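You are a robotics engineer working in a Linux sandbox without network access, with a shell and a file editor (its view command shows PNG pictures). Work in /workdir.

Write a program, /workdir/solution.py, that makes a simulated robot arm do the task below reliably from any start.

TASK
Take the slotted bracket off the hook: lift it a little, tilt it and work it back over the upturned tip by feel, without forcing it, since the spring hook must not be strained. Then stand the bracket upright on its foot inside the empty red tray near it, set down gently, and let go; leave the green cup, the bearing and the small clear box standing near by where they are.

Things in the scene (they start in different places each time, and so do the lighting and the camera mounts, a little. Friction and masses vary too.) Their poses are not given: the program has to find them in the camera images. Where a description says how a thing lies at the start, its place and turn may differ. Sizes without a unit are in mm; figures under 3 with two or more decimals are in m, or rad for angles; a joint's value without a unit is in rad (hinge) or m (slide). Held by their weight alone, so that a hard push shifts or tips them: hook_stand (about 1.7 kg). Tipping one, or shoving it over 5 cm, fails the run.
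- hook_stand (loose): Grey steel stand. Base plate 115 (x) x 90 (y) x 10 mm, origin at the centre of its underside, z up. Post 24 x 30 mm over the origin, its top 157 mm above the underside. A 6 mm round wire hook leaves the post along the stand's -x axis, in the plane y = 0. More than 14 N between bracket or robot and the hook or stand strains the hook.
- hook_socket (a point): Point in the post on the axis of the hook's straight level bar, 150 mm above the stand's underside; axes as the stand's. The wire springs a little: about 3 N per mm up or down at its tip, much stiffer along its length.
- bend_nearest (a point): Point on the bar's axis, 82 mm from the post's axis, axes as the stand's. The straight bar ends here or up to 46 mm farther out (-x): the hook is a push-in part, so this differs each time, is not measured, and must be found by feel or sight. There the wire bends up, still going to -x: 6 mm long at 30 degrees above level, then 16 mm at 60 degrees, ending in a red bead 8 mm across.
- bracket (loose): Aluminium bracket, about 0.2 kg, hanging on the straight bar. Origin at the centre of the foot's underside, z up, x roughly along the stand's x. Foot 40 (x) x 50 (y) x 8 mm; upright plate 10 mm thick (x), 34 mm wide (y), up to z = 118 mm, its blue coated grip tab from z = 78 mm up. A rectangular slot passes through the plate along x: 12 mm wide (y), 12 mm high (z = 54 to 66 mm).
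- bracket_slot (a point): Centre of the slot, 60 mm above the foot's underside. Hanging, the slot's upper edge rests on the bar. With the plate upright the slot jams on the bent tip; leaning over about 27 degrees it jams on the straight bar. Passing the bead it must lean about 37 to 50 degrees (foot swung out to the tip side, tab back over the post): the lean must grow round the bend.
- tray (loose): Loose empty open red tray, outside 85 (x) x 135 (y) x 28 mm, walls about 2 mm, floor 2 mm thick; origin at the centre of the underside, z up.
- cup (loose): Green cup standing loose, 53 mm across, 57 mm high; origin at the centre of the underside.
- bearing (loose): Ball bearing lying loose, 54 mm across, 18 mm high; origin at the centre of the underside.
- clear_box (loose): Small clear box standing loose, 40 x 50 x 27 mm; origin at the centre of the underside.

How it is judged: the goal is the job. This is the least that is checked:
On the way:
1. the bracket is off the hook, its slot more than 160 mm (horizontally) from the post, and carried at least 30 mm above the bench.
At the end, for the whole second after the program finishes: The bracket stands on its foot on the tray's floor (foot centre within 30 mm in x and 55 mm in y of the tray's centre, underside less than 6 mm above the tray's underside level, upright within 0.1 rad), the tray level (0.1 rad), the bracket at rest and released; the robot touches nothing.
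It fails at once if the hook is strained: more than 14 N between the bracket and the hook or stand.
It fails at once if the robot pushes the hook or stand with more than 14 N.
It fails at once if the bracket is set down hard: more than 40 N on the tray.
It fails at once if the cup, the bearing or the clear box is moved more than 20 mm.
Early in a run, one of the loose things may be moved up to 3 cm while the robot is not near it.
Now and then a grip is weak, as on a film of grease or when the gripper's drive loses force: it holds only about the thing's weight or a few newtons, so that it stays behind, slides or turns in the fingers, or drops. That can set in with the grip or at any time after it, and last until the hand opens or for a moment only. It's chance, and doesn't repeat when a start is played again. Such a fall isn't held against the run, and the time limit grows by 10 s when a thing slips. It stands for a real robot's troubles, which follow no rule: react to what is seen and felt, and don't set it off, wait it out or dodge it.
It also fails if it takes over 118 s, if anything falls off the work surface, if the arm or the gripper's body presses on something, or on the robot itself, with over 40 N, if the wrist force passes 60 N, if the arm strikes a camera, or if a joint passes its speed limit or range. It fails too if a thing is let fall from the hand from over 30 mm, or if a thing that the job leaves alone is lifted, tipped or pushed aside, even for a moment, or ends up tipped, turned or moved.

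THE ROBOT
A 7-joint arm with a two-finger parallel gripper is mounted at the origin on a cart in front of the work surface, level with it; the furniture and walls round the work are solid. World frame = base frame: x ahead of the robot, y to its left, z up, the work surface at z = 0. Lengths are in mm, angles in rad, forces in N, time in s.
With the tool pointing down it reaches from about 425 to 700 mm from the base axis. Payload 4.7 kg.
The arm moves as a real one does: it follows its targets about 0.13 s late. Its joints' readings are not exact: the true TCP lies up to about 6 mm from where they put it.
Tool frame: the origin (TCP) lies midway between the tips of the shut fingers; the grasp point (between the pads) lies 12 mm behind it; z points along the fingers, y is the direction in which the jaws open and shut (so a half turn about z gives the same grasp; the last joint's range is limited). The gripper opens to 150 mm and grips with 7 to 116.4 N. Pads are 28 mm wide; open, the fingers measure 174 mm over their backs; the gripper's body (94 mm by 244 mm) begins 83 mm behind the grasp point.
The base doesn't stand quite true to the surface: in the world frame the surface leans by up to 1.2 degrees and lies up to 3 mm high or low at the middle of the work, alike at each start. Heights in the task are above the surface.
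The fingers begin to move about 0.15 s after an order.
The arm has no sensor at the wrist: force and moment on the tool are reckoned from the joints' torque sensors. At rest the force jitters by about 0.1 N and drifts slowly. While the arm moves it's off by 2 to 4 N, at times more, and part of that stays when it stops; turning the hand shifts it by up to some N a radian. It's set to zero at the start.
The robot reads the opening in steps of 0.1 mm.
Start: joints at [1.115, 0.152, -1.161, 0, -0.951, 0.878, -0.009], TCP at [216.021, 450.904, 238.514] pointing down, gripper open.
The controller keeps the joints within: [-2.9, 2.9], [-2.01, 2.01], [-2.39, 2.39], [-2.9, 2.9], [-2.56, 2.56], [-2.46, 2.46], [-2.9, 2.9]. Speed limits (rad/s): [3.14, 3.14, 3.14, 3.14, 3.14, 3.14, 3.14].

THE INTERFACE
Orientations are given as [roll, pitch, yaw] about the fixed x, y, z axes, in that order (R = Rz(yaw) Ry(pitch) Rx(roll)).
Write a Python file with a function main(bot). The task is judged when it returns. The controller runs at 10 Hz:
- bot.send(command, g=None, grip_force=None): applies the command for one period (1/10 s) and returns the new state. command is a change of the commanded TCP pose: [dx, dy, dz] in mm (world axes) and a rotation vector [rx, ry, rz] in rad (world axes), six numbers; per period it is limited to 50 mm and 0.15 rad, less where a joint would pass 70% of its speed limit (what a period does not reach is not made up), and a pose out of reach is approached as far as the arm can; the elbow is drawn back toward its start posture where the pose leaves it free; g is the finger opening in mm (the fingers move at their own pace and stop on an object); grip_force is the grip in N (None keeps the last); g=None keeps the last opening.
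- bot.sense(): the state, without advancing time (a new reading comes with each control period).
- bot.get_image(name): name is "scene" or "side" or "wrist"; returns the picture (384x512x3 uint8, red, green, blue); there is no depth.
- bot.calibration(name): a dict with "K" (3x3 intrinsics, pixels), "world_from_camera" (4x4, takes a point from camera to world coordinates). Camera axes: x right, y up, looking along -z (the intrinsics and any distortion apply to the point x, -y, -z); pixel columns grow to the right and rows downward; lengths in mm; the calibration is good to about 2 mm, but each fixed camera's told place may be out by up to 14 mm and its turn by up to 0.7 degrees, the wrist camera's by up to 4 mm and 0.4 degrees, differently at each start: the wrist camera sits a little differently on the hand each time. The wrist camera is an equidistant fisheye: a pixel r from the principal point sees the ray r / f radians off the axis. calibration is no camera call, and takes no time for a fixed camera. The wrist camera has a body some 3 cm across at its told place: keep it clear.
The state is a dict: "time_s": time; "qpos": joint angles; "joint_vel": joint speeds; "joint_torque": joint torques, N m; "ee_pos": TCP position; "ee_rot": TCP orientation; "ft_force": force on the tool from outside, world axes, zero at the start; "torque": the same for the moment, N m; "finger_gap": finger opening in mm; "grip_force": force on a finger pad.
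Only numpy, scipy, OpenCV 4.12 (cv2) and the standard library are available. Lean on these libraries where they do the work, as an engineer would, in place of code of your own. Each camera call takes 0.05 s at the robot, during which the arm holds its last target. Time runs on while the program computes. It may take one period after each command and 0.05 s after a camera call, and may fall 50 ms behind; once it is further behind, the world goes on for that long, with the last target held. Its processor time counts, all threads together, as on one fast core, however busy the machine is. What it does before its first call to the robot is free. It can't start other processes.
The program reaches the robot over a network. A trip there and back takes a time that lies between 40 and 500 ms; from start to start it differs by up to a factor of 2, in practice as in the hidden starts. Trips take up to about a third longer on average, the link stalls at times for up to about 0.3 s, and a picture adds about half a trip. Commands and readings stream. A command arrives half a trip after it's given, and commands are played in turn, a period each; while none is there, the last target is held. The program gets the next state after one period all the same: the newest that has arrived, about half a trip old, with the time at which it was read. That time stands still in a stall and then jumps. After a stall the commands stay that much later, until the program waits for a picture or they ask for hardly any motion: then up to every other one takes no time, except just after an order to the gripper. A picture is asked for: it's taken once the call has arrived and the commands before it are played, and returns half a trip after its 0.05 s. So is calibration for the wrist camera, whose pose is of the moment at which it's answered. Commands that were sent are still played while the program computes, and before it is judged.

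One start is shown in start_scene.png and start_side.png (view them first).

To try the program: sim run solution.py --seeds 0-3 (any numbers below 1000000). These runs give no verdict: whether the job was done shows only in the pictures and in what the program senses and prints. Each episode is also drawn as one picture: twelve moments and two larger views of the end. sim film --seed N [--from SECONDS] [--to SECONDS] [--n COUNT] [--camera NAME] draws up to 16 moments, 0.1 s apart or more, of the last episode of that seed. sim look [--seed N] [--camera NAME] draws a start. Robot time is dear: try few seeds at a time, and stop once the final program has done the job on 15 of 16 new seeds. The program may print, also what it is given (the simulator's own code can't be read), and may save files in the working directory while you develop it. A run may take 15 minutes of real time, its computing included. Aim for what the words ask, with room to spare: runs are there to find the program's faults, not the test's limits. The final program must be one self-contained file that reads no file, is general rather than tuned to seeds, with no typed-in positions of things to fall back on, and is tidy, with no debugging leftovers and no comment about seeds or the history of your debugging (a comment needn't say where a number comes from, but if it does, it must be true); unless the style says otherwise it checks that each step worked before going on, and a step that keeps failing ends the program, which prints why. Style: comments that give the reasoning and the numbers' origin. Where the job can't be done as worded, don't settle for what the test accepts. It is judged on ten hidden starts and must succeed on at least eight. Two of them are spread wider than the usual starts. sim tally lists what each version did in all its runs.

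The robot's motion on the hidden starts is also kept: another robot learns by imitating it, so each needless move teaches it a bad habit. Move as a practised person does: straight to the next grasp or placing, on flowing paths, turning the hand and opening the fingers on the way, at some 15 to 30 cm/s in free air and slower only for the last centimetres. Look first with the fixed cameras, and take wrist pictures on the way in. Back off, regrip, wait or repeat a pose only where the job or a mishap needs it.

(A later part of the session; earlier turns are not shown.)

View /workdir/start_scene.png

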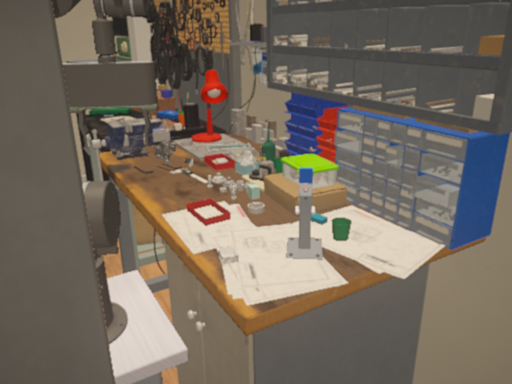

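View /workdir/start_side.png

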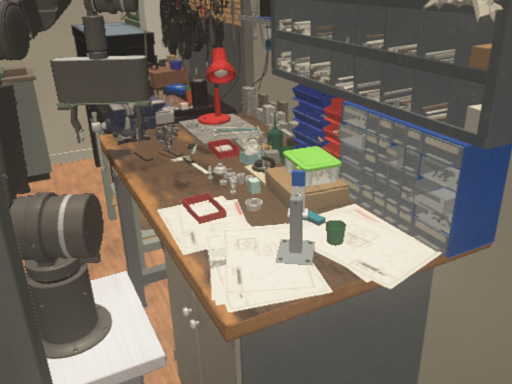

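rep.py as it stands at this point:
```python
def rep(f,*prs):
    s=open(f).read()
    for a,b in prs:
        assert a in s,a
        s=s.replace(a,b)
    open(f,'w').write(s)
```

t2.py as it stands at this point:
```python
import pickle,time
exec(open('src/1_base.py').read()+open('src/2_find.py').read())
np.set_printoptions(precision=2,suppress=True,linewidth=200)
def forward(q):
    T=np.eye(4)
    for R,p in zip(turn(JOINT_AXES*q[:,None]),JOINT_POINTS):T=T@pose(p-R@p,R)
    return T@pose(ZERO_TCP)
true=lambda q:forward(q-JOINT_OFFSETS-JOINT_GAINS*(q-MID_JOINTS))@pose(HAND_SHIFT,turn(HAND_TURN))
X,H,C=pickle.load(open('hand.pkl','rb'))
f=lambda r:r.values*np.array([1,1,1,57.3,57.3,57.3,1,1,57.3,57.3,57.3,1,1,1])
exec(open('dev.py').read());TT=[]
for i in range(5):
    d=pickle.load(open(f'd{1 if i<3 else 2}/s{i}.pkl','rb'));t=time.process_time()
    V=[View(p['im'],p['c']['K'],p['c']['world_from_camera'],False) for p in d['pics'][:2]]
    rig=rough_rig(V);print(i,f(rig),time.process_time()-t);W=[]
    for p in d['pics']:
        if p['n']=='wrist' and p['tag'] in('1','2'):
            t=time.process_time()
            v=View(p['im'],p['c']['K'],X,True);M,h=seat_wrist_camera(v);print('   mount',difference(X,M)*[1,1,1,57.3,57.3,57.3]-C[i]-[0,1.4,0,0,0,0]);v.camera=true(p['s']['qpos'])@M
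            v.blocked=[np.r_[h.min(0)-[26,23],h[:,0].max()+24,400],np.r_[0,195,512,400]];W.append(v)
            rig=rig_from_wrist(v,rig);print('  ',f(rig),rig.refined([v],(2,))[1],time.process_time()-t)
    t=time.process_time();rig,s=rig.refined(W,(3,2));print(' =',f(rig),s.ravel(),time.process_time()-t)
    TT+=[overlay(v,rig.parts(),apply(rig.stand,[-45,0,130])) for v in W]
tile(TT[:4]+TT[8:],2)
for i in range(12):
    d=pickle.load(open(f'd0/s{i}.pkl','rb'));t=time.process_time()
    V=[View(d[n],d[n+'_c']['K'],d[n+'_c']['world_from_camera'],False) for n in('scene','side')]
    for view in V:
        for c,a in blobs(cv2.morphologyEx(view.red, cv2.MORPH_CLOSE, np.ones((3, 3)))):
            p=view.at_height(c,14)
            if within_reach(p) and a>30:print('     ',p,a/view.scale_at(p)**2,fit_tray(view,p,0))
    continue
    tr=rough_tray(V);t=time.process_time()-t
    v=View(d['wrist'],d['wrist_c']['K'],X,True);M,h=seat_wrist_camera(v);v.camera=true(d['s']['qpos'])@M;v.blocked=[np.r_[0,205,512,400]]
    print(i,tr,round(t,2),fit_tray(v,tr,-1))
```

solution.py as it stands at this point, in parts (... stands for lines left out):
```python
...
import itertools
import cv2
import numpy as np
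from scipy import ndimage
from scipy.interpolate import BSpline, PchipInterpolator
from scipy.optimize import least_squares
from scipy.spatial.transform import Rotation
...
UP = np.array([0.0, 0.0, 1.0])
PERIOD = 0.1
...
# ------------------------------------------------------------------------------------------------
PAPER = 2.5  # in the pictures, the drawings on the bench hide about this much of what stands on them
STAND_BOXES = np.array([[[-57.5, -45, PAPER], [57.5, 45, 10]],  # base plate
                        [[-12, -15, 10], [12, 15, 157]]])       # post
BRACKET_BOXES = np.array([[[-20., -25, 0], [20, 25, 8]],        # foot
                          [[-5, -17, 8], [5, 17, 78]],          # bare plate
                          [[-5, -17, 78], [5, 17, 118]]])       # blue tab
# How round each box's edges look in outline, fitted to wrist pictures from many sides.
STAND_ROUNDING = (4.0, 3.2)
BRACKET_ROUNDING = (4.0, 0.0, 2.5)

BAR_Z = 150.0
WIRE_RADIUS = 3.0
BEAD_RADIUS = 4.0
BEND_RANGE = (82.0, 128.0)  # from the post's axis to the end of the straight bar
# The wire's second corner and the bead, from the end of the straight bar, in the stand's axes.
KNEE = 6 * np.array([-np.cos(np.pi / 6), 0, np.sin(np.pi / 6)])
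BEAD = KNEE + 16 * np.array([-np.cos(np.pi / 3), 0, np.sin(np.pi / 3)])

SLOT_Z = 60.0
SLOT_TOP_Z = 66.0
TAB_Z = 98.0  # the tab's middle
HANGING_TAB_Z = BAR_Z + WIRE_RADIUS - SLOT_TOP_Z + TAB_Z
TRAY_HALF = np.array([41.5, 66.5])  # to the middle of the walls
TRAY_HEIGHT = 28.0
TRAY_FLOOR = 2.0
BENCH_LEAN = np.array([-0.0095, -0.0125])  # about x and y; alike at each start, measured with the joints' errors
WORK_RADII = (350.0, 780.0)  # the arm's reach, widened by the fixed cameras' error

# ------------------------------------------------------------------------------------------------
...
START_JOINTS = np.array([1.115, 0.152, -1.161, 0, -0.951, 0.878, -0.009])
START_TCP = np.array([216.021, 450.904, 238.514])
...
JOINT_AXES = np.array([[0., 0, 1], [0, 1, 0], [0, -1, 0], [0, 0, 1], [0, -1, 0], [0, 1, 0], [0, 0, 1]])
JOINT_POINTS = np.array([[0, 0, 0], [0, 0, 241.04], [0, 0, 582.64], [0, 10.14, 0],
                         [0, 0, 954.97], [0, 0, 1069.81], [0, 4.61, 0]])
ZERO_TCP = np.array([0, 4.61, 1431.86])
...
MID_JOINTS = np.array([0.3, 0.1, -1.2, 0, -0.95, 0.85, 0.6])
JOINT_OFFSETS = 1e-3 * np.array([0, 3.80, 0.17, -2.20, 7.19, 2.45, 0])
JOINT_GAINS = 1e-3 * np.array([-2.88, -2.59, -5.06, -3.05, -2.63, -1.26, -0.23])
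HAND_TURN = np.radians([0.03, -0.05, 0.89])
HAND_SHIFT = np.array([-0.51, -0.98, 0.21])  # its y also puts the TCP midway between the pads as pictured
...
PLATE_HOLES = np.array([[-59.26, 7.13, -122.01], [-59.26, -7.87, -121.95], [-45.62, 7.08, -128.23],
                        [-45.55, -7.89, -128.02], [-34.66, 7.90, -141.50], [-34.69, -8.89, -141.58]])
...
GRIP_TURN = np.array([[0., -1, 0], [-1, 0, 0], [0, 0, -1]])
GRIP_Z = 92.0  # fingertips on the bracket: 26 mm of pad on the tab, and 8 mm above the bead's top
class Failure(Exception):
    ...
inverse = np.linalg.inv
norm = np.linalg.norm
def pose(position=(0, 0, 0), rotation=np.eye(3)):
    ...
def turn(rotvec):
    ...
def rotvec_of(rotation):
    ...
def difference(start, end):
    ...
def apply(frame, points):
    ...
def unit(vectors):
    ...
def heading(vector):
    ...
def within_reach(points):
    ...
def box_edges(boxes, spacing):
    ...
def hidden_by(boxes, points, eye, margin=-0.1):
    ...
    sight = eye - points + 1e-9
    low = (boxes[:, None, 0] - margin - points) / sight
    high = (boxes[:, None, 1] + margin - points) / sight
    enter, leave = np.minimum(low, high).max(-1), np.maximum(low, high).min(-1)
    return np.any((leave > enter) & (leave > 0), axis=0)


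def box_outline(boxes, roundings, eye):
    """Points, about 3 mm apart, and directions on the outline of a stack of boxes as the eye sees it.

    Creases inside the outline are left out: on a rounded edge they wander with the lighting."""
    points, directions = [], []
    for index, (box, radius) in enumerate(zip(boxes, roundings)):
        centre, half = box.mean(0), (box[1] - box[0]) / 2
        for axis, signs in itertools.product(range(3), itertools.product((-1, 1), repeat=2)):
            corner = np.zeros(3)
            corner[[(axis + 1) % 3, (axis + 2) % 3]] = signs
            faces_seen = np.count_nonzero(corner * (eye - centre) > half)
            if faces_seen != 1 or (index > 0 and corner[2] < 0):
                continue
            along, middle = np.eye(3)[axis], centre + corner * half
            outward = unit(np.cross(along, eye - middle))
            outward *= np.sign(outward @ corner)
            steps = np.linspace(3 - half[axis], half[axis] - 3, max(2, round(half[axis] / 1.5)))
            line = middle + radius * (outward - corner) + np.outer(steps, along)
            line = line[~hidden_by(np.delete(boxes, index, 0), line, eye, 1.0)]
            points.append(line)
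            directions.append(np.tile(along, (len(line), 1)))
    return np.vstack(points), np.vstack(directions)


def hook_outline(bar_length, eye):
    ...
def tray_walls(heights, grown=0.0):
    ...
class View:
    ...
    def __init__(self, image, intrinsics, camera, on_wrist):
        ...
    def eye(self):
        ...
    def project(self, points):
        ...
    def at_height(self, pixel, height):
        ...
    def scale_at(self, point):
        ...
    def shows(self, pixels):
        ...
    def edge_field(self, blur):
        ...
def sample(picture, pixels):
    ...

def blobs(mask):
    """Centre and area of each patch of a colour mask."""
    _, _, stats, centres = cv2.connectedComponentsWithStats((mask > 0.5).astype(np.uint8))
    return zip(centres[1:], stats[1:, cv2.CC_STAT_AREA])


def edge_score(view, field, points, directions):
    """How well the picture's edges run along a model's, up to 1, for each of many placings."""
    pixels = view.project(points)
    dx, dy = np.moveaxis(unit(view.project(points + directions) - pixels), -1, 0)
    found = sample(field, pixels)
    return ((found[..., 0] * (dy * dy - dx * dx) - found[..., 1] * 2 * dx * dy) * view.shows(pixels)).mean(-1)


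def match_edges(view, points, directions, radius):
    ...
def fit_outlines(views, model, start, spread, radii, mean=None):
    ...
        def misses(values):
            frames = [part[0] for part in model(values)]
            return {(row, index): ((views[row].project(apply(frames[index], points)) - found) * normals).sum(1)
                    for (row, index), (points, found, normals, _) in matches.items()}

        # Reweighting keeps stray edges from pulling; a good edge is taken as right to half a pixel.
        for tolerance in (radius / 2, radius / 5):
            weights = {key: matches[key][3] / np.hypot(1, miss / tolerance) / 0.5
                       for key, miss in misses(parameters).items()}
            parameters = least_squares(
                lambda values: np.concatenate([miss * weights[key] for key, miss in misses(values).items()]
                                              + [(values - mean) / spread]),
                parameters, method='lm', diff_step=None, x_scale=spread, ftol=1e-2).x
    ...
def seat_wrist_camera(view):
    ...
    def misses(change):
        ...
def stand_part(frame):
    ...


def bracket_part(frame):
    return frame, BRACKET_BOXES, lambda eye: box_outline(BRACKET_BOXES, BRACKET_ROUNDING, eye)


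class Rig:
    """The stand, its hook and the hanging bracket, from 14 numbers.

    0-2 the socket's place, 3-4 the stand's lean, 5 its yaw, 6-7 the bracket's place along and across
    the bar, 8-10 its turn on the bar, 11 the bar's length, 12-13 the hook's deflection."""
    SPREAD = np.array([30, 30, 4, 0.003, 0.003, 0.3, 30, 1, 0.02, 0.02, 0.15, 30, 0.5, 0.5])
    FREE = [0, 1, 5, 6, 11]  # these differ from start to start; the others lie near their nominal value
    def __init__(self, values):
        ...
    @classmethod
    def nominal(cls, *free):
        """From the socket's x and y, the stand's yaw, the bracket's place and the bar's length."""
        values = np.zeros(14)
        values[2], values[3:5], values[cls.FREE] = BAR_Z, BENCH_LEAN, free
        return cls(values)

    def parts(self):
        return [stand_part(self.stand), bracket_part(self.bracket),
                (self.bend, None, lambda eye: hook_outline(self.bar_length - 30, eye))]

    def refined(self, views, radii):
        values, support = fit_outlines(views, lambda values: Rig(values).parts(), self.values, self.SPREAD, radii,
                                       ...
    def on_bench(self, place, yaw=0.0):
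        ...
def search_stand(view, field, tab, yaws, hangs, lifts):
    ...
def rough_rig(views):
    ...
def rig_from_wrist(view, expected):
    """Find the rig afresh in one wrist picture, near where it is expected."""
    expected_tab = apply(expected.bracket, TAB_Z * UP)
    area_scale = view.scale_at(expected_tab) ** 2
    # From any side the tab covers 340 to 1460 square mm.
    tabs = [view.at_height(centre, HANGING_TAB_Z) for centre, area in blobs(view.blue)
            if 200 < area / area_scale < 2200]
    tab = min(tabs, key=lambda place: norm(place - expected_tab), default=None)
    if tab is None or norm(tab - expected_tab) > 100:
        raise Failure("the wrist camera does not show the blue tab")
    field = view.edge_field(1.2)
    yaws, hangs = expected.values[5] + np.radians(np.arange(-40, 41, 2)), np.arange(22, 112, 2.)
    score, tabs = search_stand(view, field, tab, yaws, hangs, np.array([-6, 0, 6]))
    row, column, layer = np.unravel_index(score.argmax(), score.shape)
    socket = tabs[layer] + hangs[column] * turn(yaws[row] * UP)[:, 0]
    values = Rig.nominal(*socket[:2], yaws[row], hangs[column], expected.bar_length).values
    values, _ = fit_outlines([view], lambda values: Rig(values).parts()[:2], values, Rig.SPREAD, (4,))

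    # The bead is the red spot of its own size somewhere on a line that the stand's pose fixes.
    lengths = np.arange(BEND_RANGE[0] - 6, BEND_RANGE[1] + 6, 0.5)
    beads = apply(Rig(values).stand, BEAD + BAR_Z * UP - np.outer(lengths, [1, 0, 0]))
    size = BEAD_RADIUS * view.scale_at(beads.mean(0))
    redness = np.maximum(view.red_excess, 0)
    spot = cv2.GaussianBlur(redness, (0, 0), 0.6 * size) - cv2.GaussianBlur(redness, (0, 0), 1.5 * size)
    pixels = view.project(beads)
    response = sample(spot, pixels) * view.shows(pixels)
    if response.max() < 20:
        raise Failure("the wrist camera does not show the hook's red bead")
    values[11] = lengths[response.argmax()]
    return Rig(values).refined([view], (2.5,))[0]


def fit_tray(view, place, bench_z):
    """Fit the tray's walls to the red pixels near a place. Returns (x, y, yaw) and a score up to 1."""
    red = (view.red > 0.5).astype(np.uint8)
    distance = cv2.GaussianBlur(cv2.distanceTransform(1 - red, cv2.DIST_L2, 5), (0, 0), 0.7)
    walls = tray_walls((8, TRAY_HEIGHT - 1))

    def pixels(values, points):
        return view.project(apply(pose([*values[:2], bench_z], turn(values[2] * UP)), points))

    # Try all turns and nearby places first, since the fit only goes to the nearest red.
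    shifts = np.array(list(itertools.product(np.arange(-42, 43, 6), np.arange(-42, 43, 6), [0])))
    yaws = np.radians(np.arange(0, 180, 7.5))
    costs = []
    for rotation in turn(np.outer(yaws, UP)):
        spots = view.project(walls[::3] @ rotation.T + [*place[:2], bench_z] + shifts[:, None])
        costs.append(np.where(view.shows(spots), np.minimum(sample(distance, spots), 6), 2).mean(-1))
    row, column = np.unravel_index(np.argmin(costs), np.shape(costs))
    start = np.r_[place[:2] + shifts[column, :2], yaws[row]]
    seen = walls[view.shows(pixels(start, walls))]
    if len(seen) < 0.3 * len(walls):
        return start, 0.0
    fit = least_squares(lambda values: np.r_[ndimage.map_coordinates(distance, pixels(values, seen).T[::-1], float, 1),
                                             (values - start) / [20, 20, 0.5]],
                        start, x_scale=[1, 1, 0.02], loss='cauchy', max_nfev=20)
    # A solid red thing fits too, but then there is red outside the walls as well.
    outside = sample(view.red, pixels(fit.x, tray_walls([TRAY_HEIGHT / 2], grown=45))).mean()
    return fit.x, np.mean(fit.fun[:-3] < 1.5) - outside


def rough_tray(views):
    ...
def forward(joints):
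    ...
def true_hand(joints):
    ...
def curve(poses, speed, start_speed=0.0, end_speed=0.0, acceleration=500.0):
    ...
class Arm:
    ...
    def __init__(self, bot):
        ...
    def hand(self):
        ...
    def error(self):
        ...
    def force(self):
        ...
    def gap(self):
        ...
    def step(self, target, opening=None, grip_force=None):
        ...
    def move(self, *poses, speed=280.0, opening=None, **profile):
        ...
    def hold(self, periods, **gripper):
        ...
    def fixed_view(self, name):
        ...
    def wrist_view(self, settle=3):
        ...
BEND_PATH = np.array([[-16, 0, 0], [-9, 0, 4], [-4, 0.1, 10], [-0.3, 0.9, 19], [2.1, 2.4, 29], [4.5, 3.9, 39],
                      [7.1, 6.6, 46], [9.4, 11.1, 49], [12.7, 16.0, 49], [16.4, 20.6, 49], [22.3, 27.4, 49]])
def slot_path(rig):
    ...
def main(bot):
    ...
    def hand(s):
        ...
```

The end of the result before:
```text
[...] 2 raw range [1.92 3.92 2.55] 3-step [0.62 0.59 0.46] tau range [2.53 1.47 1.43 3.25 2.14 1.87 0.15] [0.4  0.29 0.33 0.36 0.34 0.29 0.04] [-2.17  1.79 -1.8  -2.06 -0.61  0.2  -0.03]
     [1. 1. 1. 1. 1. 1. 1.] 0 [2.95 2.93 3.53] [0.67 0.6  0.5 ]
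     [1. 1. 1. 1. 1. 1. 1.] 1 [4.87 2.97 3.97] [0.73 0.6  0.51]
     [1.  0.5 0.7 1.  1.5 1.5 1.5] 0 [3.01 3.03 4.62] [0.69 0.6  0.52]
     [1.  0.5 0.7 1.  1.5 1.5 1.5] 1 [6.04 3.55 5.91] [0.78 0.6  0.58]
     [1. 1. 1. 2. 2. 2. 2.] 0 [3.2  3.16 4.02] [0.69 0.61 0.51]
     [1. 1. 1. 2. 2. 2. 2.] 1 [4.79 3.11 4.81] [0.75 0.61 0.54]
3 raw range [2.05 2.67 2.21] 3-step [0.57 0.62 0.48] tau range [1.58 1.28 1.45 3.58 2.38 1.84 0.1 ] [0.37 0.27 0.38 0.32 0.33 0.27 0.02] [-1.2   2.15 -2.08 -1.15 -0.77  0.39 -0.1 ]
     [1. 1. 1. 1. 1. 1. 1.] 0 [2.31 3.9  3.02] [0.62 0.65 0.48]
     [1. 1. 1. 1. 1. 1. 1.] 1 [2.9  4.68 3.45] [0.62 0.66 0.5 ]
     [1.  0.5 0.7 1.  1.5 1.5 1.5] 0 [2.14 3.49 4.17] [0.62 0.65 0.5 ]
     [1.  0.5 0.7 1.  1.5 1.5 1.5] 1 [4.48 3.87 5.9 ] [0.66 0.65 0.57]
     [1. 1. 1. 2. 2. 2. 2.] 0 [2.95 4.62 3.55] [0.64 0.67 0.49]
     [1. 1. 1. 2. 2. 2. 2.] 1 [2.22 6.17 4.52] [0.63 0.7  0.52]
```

```bash
cd /workdir; python3 - <<'E'
from rep import rep
rep('src/1_base.py',
("""# How round each box's edges look in outline, fitted to wrist pictures from many sides.
STAND_ROUNDING = (4.0, 3.2)
BRACKET_ROUNDING = (4.0, 0.0, 2.5)""","""# For each box: how round its edges look in outline (fitted to wrist pictures from many sides), and
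# how far apart its outline is sampled. The blue tab is the surest, the pale foot on paper the least.
STAND_EDGES = ((4.0, 3.0), (3.2, 2.5))
BRACKET_EDGES = ((4.0, 8.0), (0.0, 3.0), (2.5, 0.9))"""),
("def box_outline(boxes, roundings, eye):","def box_outline(boxes, edges, eye):"),("Points, about 3 mm apart, and directions","Points and directions"),
("(box, radius) in enumerate(zip(boxes, roundings))","(box, (radius, spacing)) in enumerate(zip(boxes, edges))"),("round(half[axis] / 1.5)","round(2 * half[axis] / spacing)"),
("TAB_Z = 98.0  # the tab's middle\n","TAB_Z = 98.0  # the tab's middle\nWEIGHT_Z = 45.0  # centre of mass, from the volumes of foot and plate\n"),
("def edge_score(view, field, points, directions):","def edge_score(view, field, points, directions, shifts=0.0):"),
("    found = sample(field, pixels)\n","    pixels = pixels + shifts\n    found = sample(field, pixels)\n"),(", diff_step=None",""))
s=open('src/2_find.py').read()
a=s.index('    """The stand, its hook and');b=s.index("    def parts(self)")
s=s[:a]+'''    """The stand, its hook and the hanging bracket, from 13 numbers.

    0-2 the socket's place, 3-4 the stand's lean, 5 its yaw, 6 the bracket's place along the bar,
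    7 the bar's length, 8-10 the bracket's turn, 11-12 the hook's deflection."""
    SPREAD = np.array([30, 30, 4, 0.003, 0.003, 0.3, 30, 30, 0.005, 0.01, 0.15, 0.5, 0.5])
    FREE = [0, 1, 5, 6, 7]  # these differ from start to start; the others lie near their nominal value

    def __init__(self, values):
        self.values = values
        self.yaw, self.hang, self.bar_length = values[5:8]
        socket = pose(values[:3], turn([*values[3:5], 0]) @ turn(self.yaw * UP))
        self.stand = socket @ pose(-BAR_Z * UP)
        # However it is turned, a hanging thing has its centre of mass under the bar.
        self.bracket = (socket @ pose([-self.hang, 0, WIRE_RADIUS - SLOT_TOP_Z + WEIGHT_Z], turn(values[8:11]))
                        @ pose(-WEIGHT_Z * UP))
        self.bend = socket @ pose([-self.bar_length, *values[11:13]])

    @classmethod
    def nominal(cls, *free):
        """From the socket's x and y, the stand's yaw, the bracket's place and the bar's length."""
        values = np.zeros(13)
        values[2], values[3:5], values[cls.FREE] = BAR_Z, BENCH_LEAN, free
        return cls(values)

'''+s[b:]
s=s.replace('_ROUNDING','_EDGES').replace('values[11] = lengths','values[7] = lengths').replace('expected.values[5]','expected.yaw')
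a=s.index("def fit_tray")
s=s[:a]+'''def aim_fixed_camera(view, rig):
    """Turn a fixed camera's pose so that it sees the rig where the wrist camera found it."""
    points, directions = [], []
    for frame, _, outline in rig.parts()[:2]:
        spots, along = outline(apply(inverse(frame), view.eye))
        points.append(apply(frame, spots[::3]))
        directions.append(along[::3] @ frame[:3, :3].T)
    # 14 mm at a metre's distance and 0.7 degrees come to 13 pixels at the most.
    shifts = np.array(list(itertools.product(np.arange(-13, 13.1, 0.5), repeat=2)))
    score = edge_score(view, view.edge_field(0.8), np.vstack(points), np.vstack(directions), shifts[:, None])
    right, down = shifts[score.argmax()] / view.focal
    return view.camera @ pose(rotation=turn([down, right, 0]))


def fit_tray(view, place, bench_z, yaws):
    """Fit the tray's walls to the red pixels near a place. Returns (x, y, yaw) and a score up to 1."""
    red = (view.red > 0.5).astype(np.uint8)
    distance = cv2.GaussianBlur(cv2.distanceTransform(1 - red, cv2.DIST_L2, 5), (0, 0), 0.7)
    walls = tray_walls((8, TRAY_HEIGHT - 1))

    def pixels(values, points):
        return view.project(apply(pose([*values[:2], bench_z], turn(values[2] * UP)), points))

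    # Try the turns and nearby places first, since the fit only goes to the nearest red.
    shifts = np.array(list(itertools.product(np.arange(-48, 49, 6), np.arange(-48, 49, 6), [0])))
    costs = []
    for rotation in turn(np.outer(yaws, UP)):
        spots = view.project(walls[::3] @ rotation.T + [*place[:2], bench_z] + shifts[:, None])
        costs.append(np.where(view.shows(spots), np.minimum(sample(distance, spots), 8), 4).mean(-1))
    row, column = np.unravel_index(np.argmin(costs), np.shape(costs))
    start = np.r_[place[:2] + shifts[column, :2], yaws[row]]
    seen = walls[view.shows(pixels(start, walls))]
    fit = least_squares(lambda values: np.r_[ndimage.map_coordinates(distance, pixels(values, seen).T[::-1], float, 1),
                                             (values - start) / [20, 20, 0.5]],
                        start, x_scale=[1, 1, 0.02], loss='cauchy', max_nfev=20)
    on_red = seen[fit.fun[:-3] < 1.5]
    # It takes both a long and a short wall to fix the tray's place.
    if np.isclose(np.abs(on_red[:, :2]), TRAY_HALF).sum(0).min() < 5:
        return fit.x, 0.0
    # A solid red thing fits too, but then there is red outside the walls as well.
    outside = sample(view.red, pixels(fit.x, tray_walls([TRAY_HEIGHT / 2], grown=45))).mean()
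    return fit.x, len(on_red) / len(seen) - outside


def rough_tray(views):
    """The tray's (x, y, yaw) by the fixed cameras. Other red things are out of reach or another shape."""
    fits = []
    for view in views:
        patches = [(view.at_height(centre, TRAY_HEIGHT / 2), area)
                   for centre, area in blobs(cv2.morphologyEx(view.red, cv2.MORPH_CLOSE, np.ones((7, 7))))]
        tried = [fit_tray(view, place, 0.0, np.radians(np.arange(0, 180, 7.5))) for place, area in patches
                 if within_reach(place) and area / view.scale_at(place) ** 2 > 1000]
        fits += sorted((fit for fit in tried if fit[1] > 0.4), key=lambda fit: fit[1])[-1:]
    if not fits:
        raise Failure("the fixed cameras show no red tray within reach")
    best = max(fits, key=lambda fit: fit[1])[0]
    return np.r_[np.mean([values[:2] for values, _ in fits if norm(values[:2] - best[:2]) < 120], axis=0), best[2]]


def bracket_scores(views, frames):
    """How well each of these bracket poses, all much alike, explains the pictures' edges."""
    score = 0
    for view in views:
        points, directions = box_edges(BRACKET_BOXES, 7)
        seen = ~hidden_by(BRACKET_BOXES, points, apply(inverse(frames[len(frames) // 2]), view.eye))
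        seen &= points[:, 2] < 90
        rotations = frames[:, :3, :3].transpose(0, 2, 1)
        score = score + edge_score(view, view.edge_field(0.8), points[seen] @ rotations + frames[:, None, :3, 3],
                                   directions[seen] @ rotations)
    return score


'''
open('src/2_find.py','w').write(s)
E
cat src/*.py > solution.py
cat > t5.py <<'E'
exec(open('solution.py').read());exec(open('dev.py').read());T=[];import time
for sd in range(4):
    L,V=views(sd);rig=rig_from_wrist(V[2],rough_rig(V[:2]));rig,s=rig.refined(V[2:4],(3,2,2));print(rig.values,s.ravel())
    t=time.process_time();cam={v.name:aim_fixed_camera(v,rig) for v in V[:2]};t=time.process_time()-t
    for v in V:
        if v.name in cam:v.camera=cam[v.name]
    tr=rough_tray(V[:2]);print('  ',t,tr,fit_tray(V[4],tr,rig.on_bench(tr)[2,3],tr[2]+np.radians(np.arange(-30,31,5))))
    G=np.array(list(itertools.product(np.arange(-12,13,2),np.arange(-10,27,2),np.radians(np.arange(-30,31,2.5)))))
    for vs in([V[5]],[V[6]],V[4:6]):
        Fr=np.array([vs[-1].hand@pose([0,0,-12],GRIP_TURN.T@turn([r,0,0]))@pose([0,y,-104-z]) for y,z,r in G]);sc=bracket_scores(vs,Fr);print('    ',G[sc.argmax()],sc.max().round(2),sc[np.abs(G).sum(1).argmin()].round(2),sc[(abs(G[:,1])>5)|(abs(G[:,2])>.12)].max().round(2))
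    T+=[overlay(v,[bracket_part(v.hand@inverse(pose(92*UP,GRIP_TURN)))],apply(v.hand,[0,0,50]),6,(400,480)) for v in V[4:7]]
tile(T,6)
E
OMP_NUM_THREADS=1 python3 t5.py
```

View /workdir/pics/m.png

```text
[480.64 -41.33 150.78  -0.01  -0.01   4.11  47.39 118.92  -0.     0.    -0.01  -0.3   -0.05] [0.96 0.97 0.94 0.98 0.71 1.  ]
   0.06412075000000006 [483.47 321.22   0.09] (array([486.31, 309.06,   0.13]), np.float32(1.0))
     [ 4.   -2.   -0.04] 0.42 0.37 0.37
     [ 2.   -2.   -0.04] 0.4 0.35 0.37
     [ 4.   -2.   -0.04] 0.47 0.42 0.41
Traceback (most recent call last):
  File "/workdir/t5.py", line 3, in <module>
    L,V=views(sd);rig=rig_from_wrist(V[2],rough_rig(V[:2]));rig,s=rig.refined(V[2:4],(3,2,2));print(rig.values,s.ravel())
                      ~~~~~~~~~~~~~~^^^^^^^^^^^^^^^^^^^^^^^
  File "<string>", line 506, in rig_from_wrist
Failure: the wrist camera does not show the hook's red bead
```

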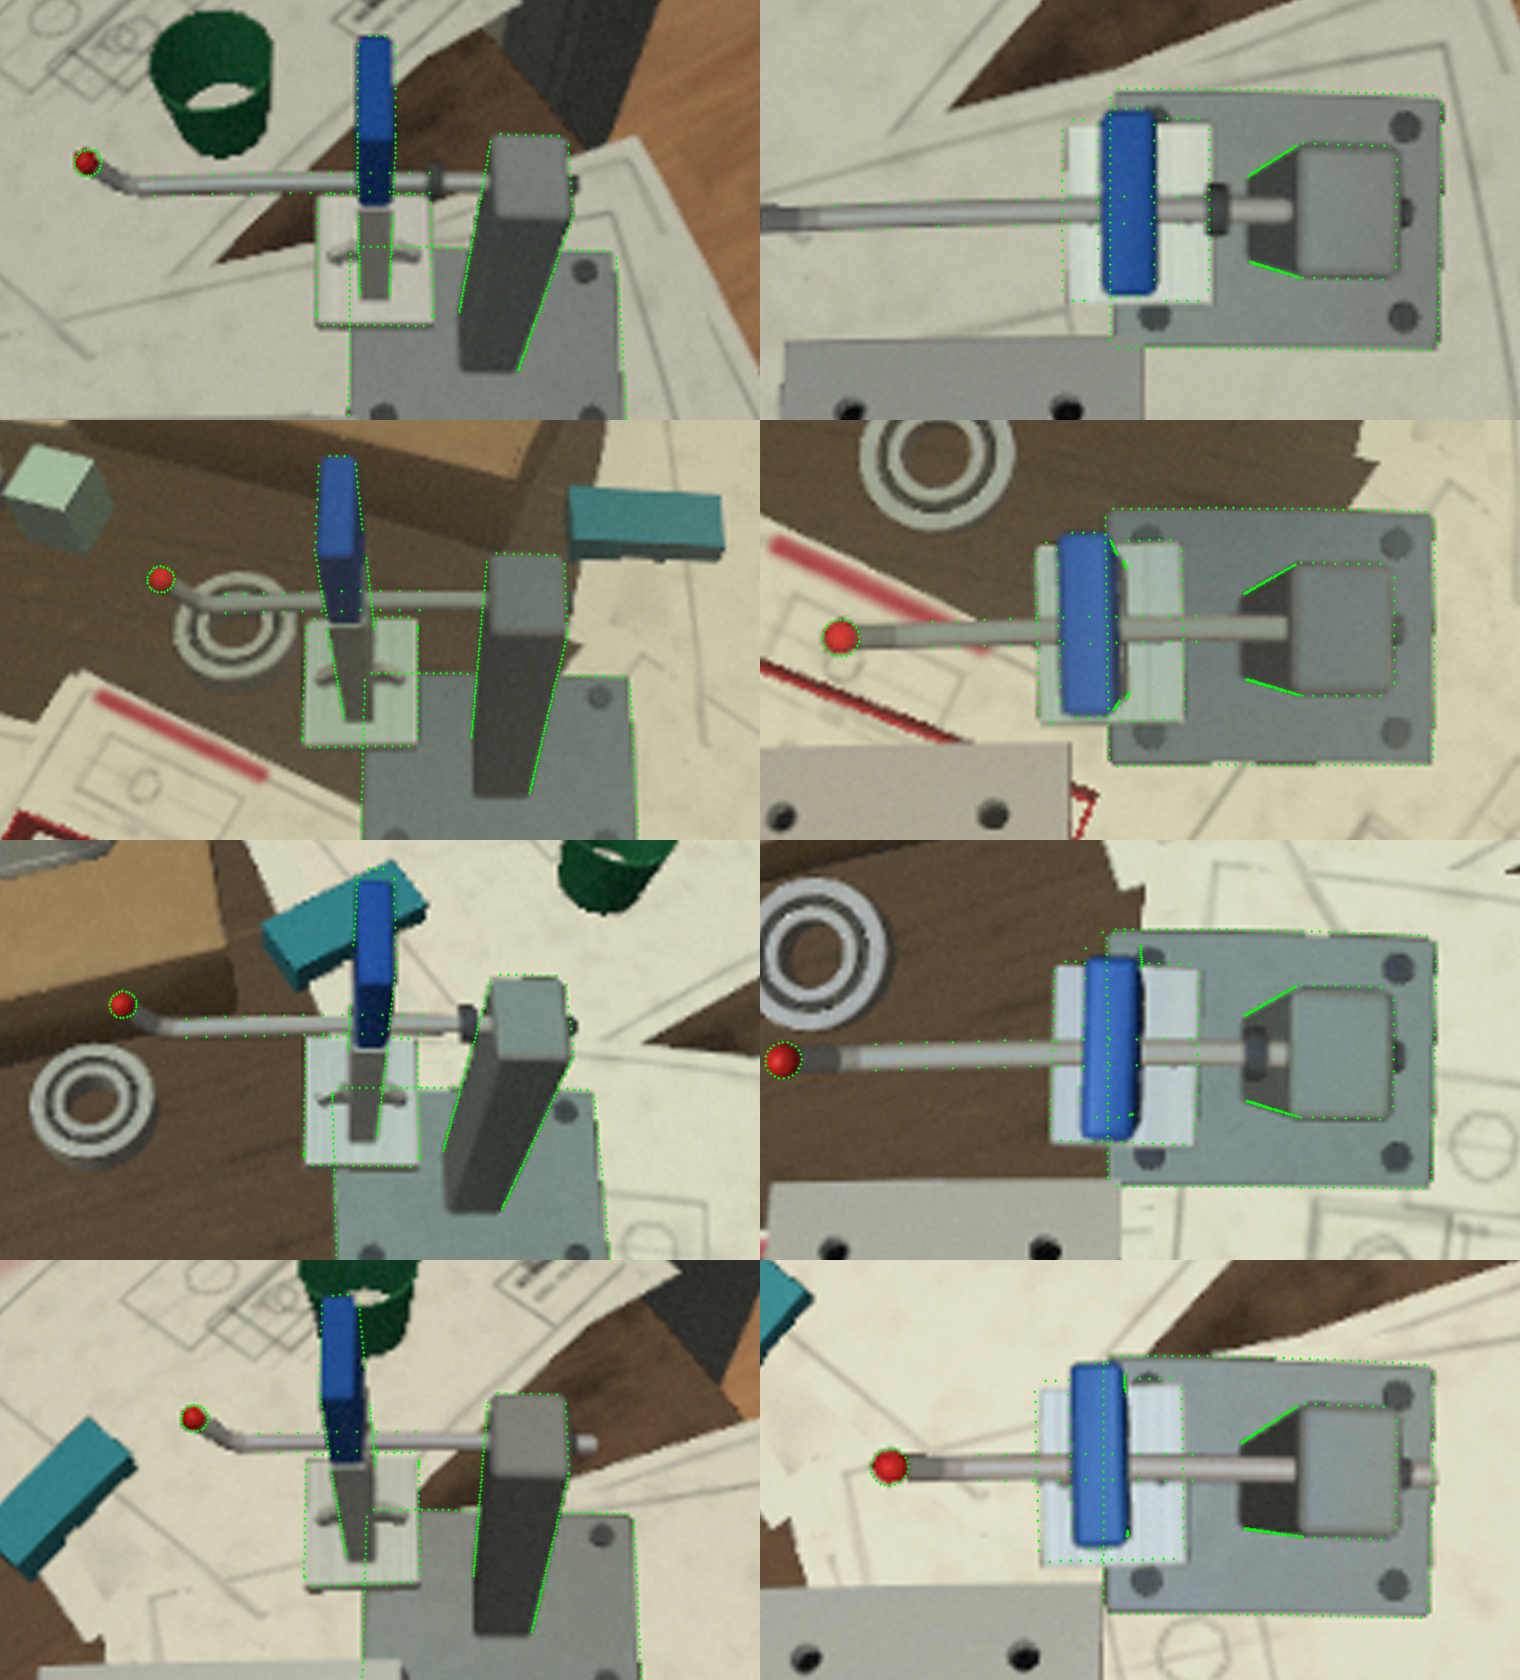

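```bash
cd /workdir; python3 - <<'E'
from rep import rep
s=open('src/2_find.py').read()
a=s.index("    values = Rig.nominal(*socket[:2], yaws[row], hangs[column], expected.bar_length)");b=s.index("def aim_fixed")
s=s[:a]+'''
    # The bead is the red spot of its own size near the line that the stand's pose gives. Being far
    # out, it then fixes the yaw better than the stand's edges do.
    turns, lengths = (grid.ravel() for grid in np.meshgrid(np.radians(np.arange(-6, 6.1, 0.25)),
                                                           np.arange(BEND_RANGE[0] - 8, BEND_RANGE[1] + 8, 0.5)))
    inward = turn(np.outer(yaws[row] + turns, UP))[:, :, 0]
    beads = socket + (BAR_Z + BEAD[2] - HANGING_TAB_Z) * UP - inward * (lengths - BEAD[0])[:, None]
    size = BEAD_RADIUS * view.scale_at(beads.mean(0))
    redness = np.maximum(view.red_excess, 0)
    spot = cv2.GaussianBlur(redness, (0, 0), 0.6 * size) - cv2.GaussianBlur(redness, (0, 0), 1.5 * size)
    pixels = view.project(beads)
    response = sample(spot, pixels) * view.shows(pixels)
    if response.max() < 20:
        raise Failure("the wrist camera does not show the hook's red bead")
    best = response.argmax()
    print('bead',response.max(),np.degrees(turns[best]),layer,score.max(),response[norm(pixels-pixels[best],axis=1)>8].max())
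    rig = Rig.nominal(*socket[:2], yaws[row] + turns[best], hangs[column], lengths[best])
    return rig.refined([view], (4, 3, 2))[0]


'''+s[b:]
s=s.replace("hangs, np.array([-6, 0, 6]))","hangs, np.zeros(1))")
open('src/2_find.py','w').write(s)
E
cat src/*.py > solution.py; OMP_NUM_THREADS=1 python3 t5.py
```

View /workdir/pics/m.png

```text
bead 55.090466 0.0 0 0.45352834611032905 0.0
[480.76 -41.09 150.81  -0.01  -0.01   4.11  47.14 118.66  -0.     0.    -0.01  -0.29  -0.01] [0.95 0.97 0.94 0.98 0.71 0.98]
   0.06127430999999994 [483.47 321.22   0.09] (array([486.21, 309.03,   0.13]), np.float32(1.0))
     [ 4.   -2.   -0.04] 0.42 0.37 0.37
     [ 2.   -2.   -0.04] 0.4 0.35 0.37
     [ 4.   -2.   -0.04] 0.47 0.42 0.41
bead 57.493053 3.5 0 0.4770605866119516 0.0
[535.94 181.82 148.62  -0.01  -0.01   4.95  54.13  96.62  -0.    -0.01   0.01  -0.03   0.06] [0.91 0.91 0.75 1.   0.99 0.95]
   0.05269564999999998 [414.25 302.42   2.95] (array([439.67, 300.11,   2.97]), np.float32(0.982344))
     [-2.    0.    0.04] 0.4 0.37 0.38
     [-2.    2.    0.04] 0.46 0.44 0.43
     [-2.    0.    0.04] 0.51 0.47 0.46
bead 59.815105 -0.25 0 0.5360495744512983 0.16085762
[534.58 132.57 149.45  -0.01  -0.01   4.42  50.03 109.95   0.    -0.    -0.03  -0.28  -0.1 ] [0.98 0.93 0.91 0.96 0.99 1.  ]
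   0.048894139999999364 [435.96 345.79   0.53] (array([453.07, 368.49,   0.56]), np.float32(1.0))
     [0. 4. 0.] 0.47 0.37 0.46
     [0. 0. 0.] 0.43 0.43 0.36
     [0. 4. 0.] 0.51 0.41 0.5
bead 61.365402 0.0 0 0.5910126601260917 0.0
[518.13  15.09 149.48  -0.01  -0.01   4.11  53.47  85.7   -0.     0.     0.03   0.23  -0.2 ] [0.98 0.81 1.   0.98 0.98 0.92]
   0.04911631999999955 [458.08 279.33   1.36] (array([480.16, 284.9 ,   1.35]), np.float32(0.8974359))
     [2. 2. 0.] 0.39 0.32 0.28
     [ 4.    4.   -0.04] 0.37 0.32 0.35
     [2. 2. 0.] 0.46 0.39 0.34
```

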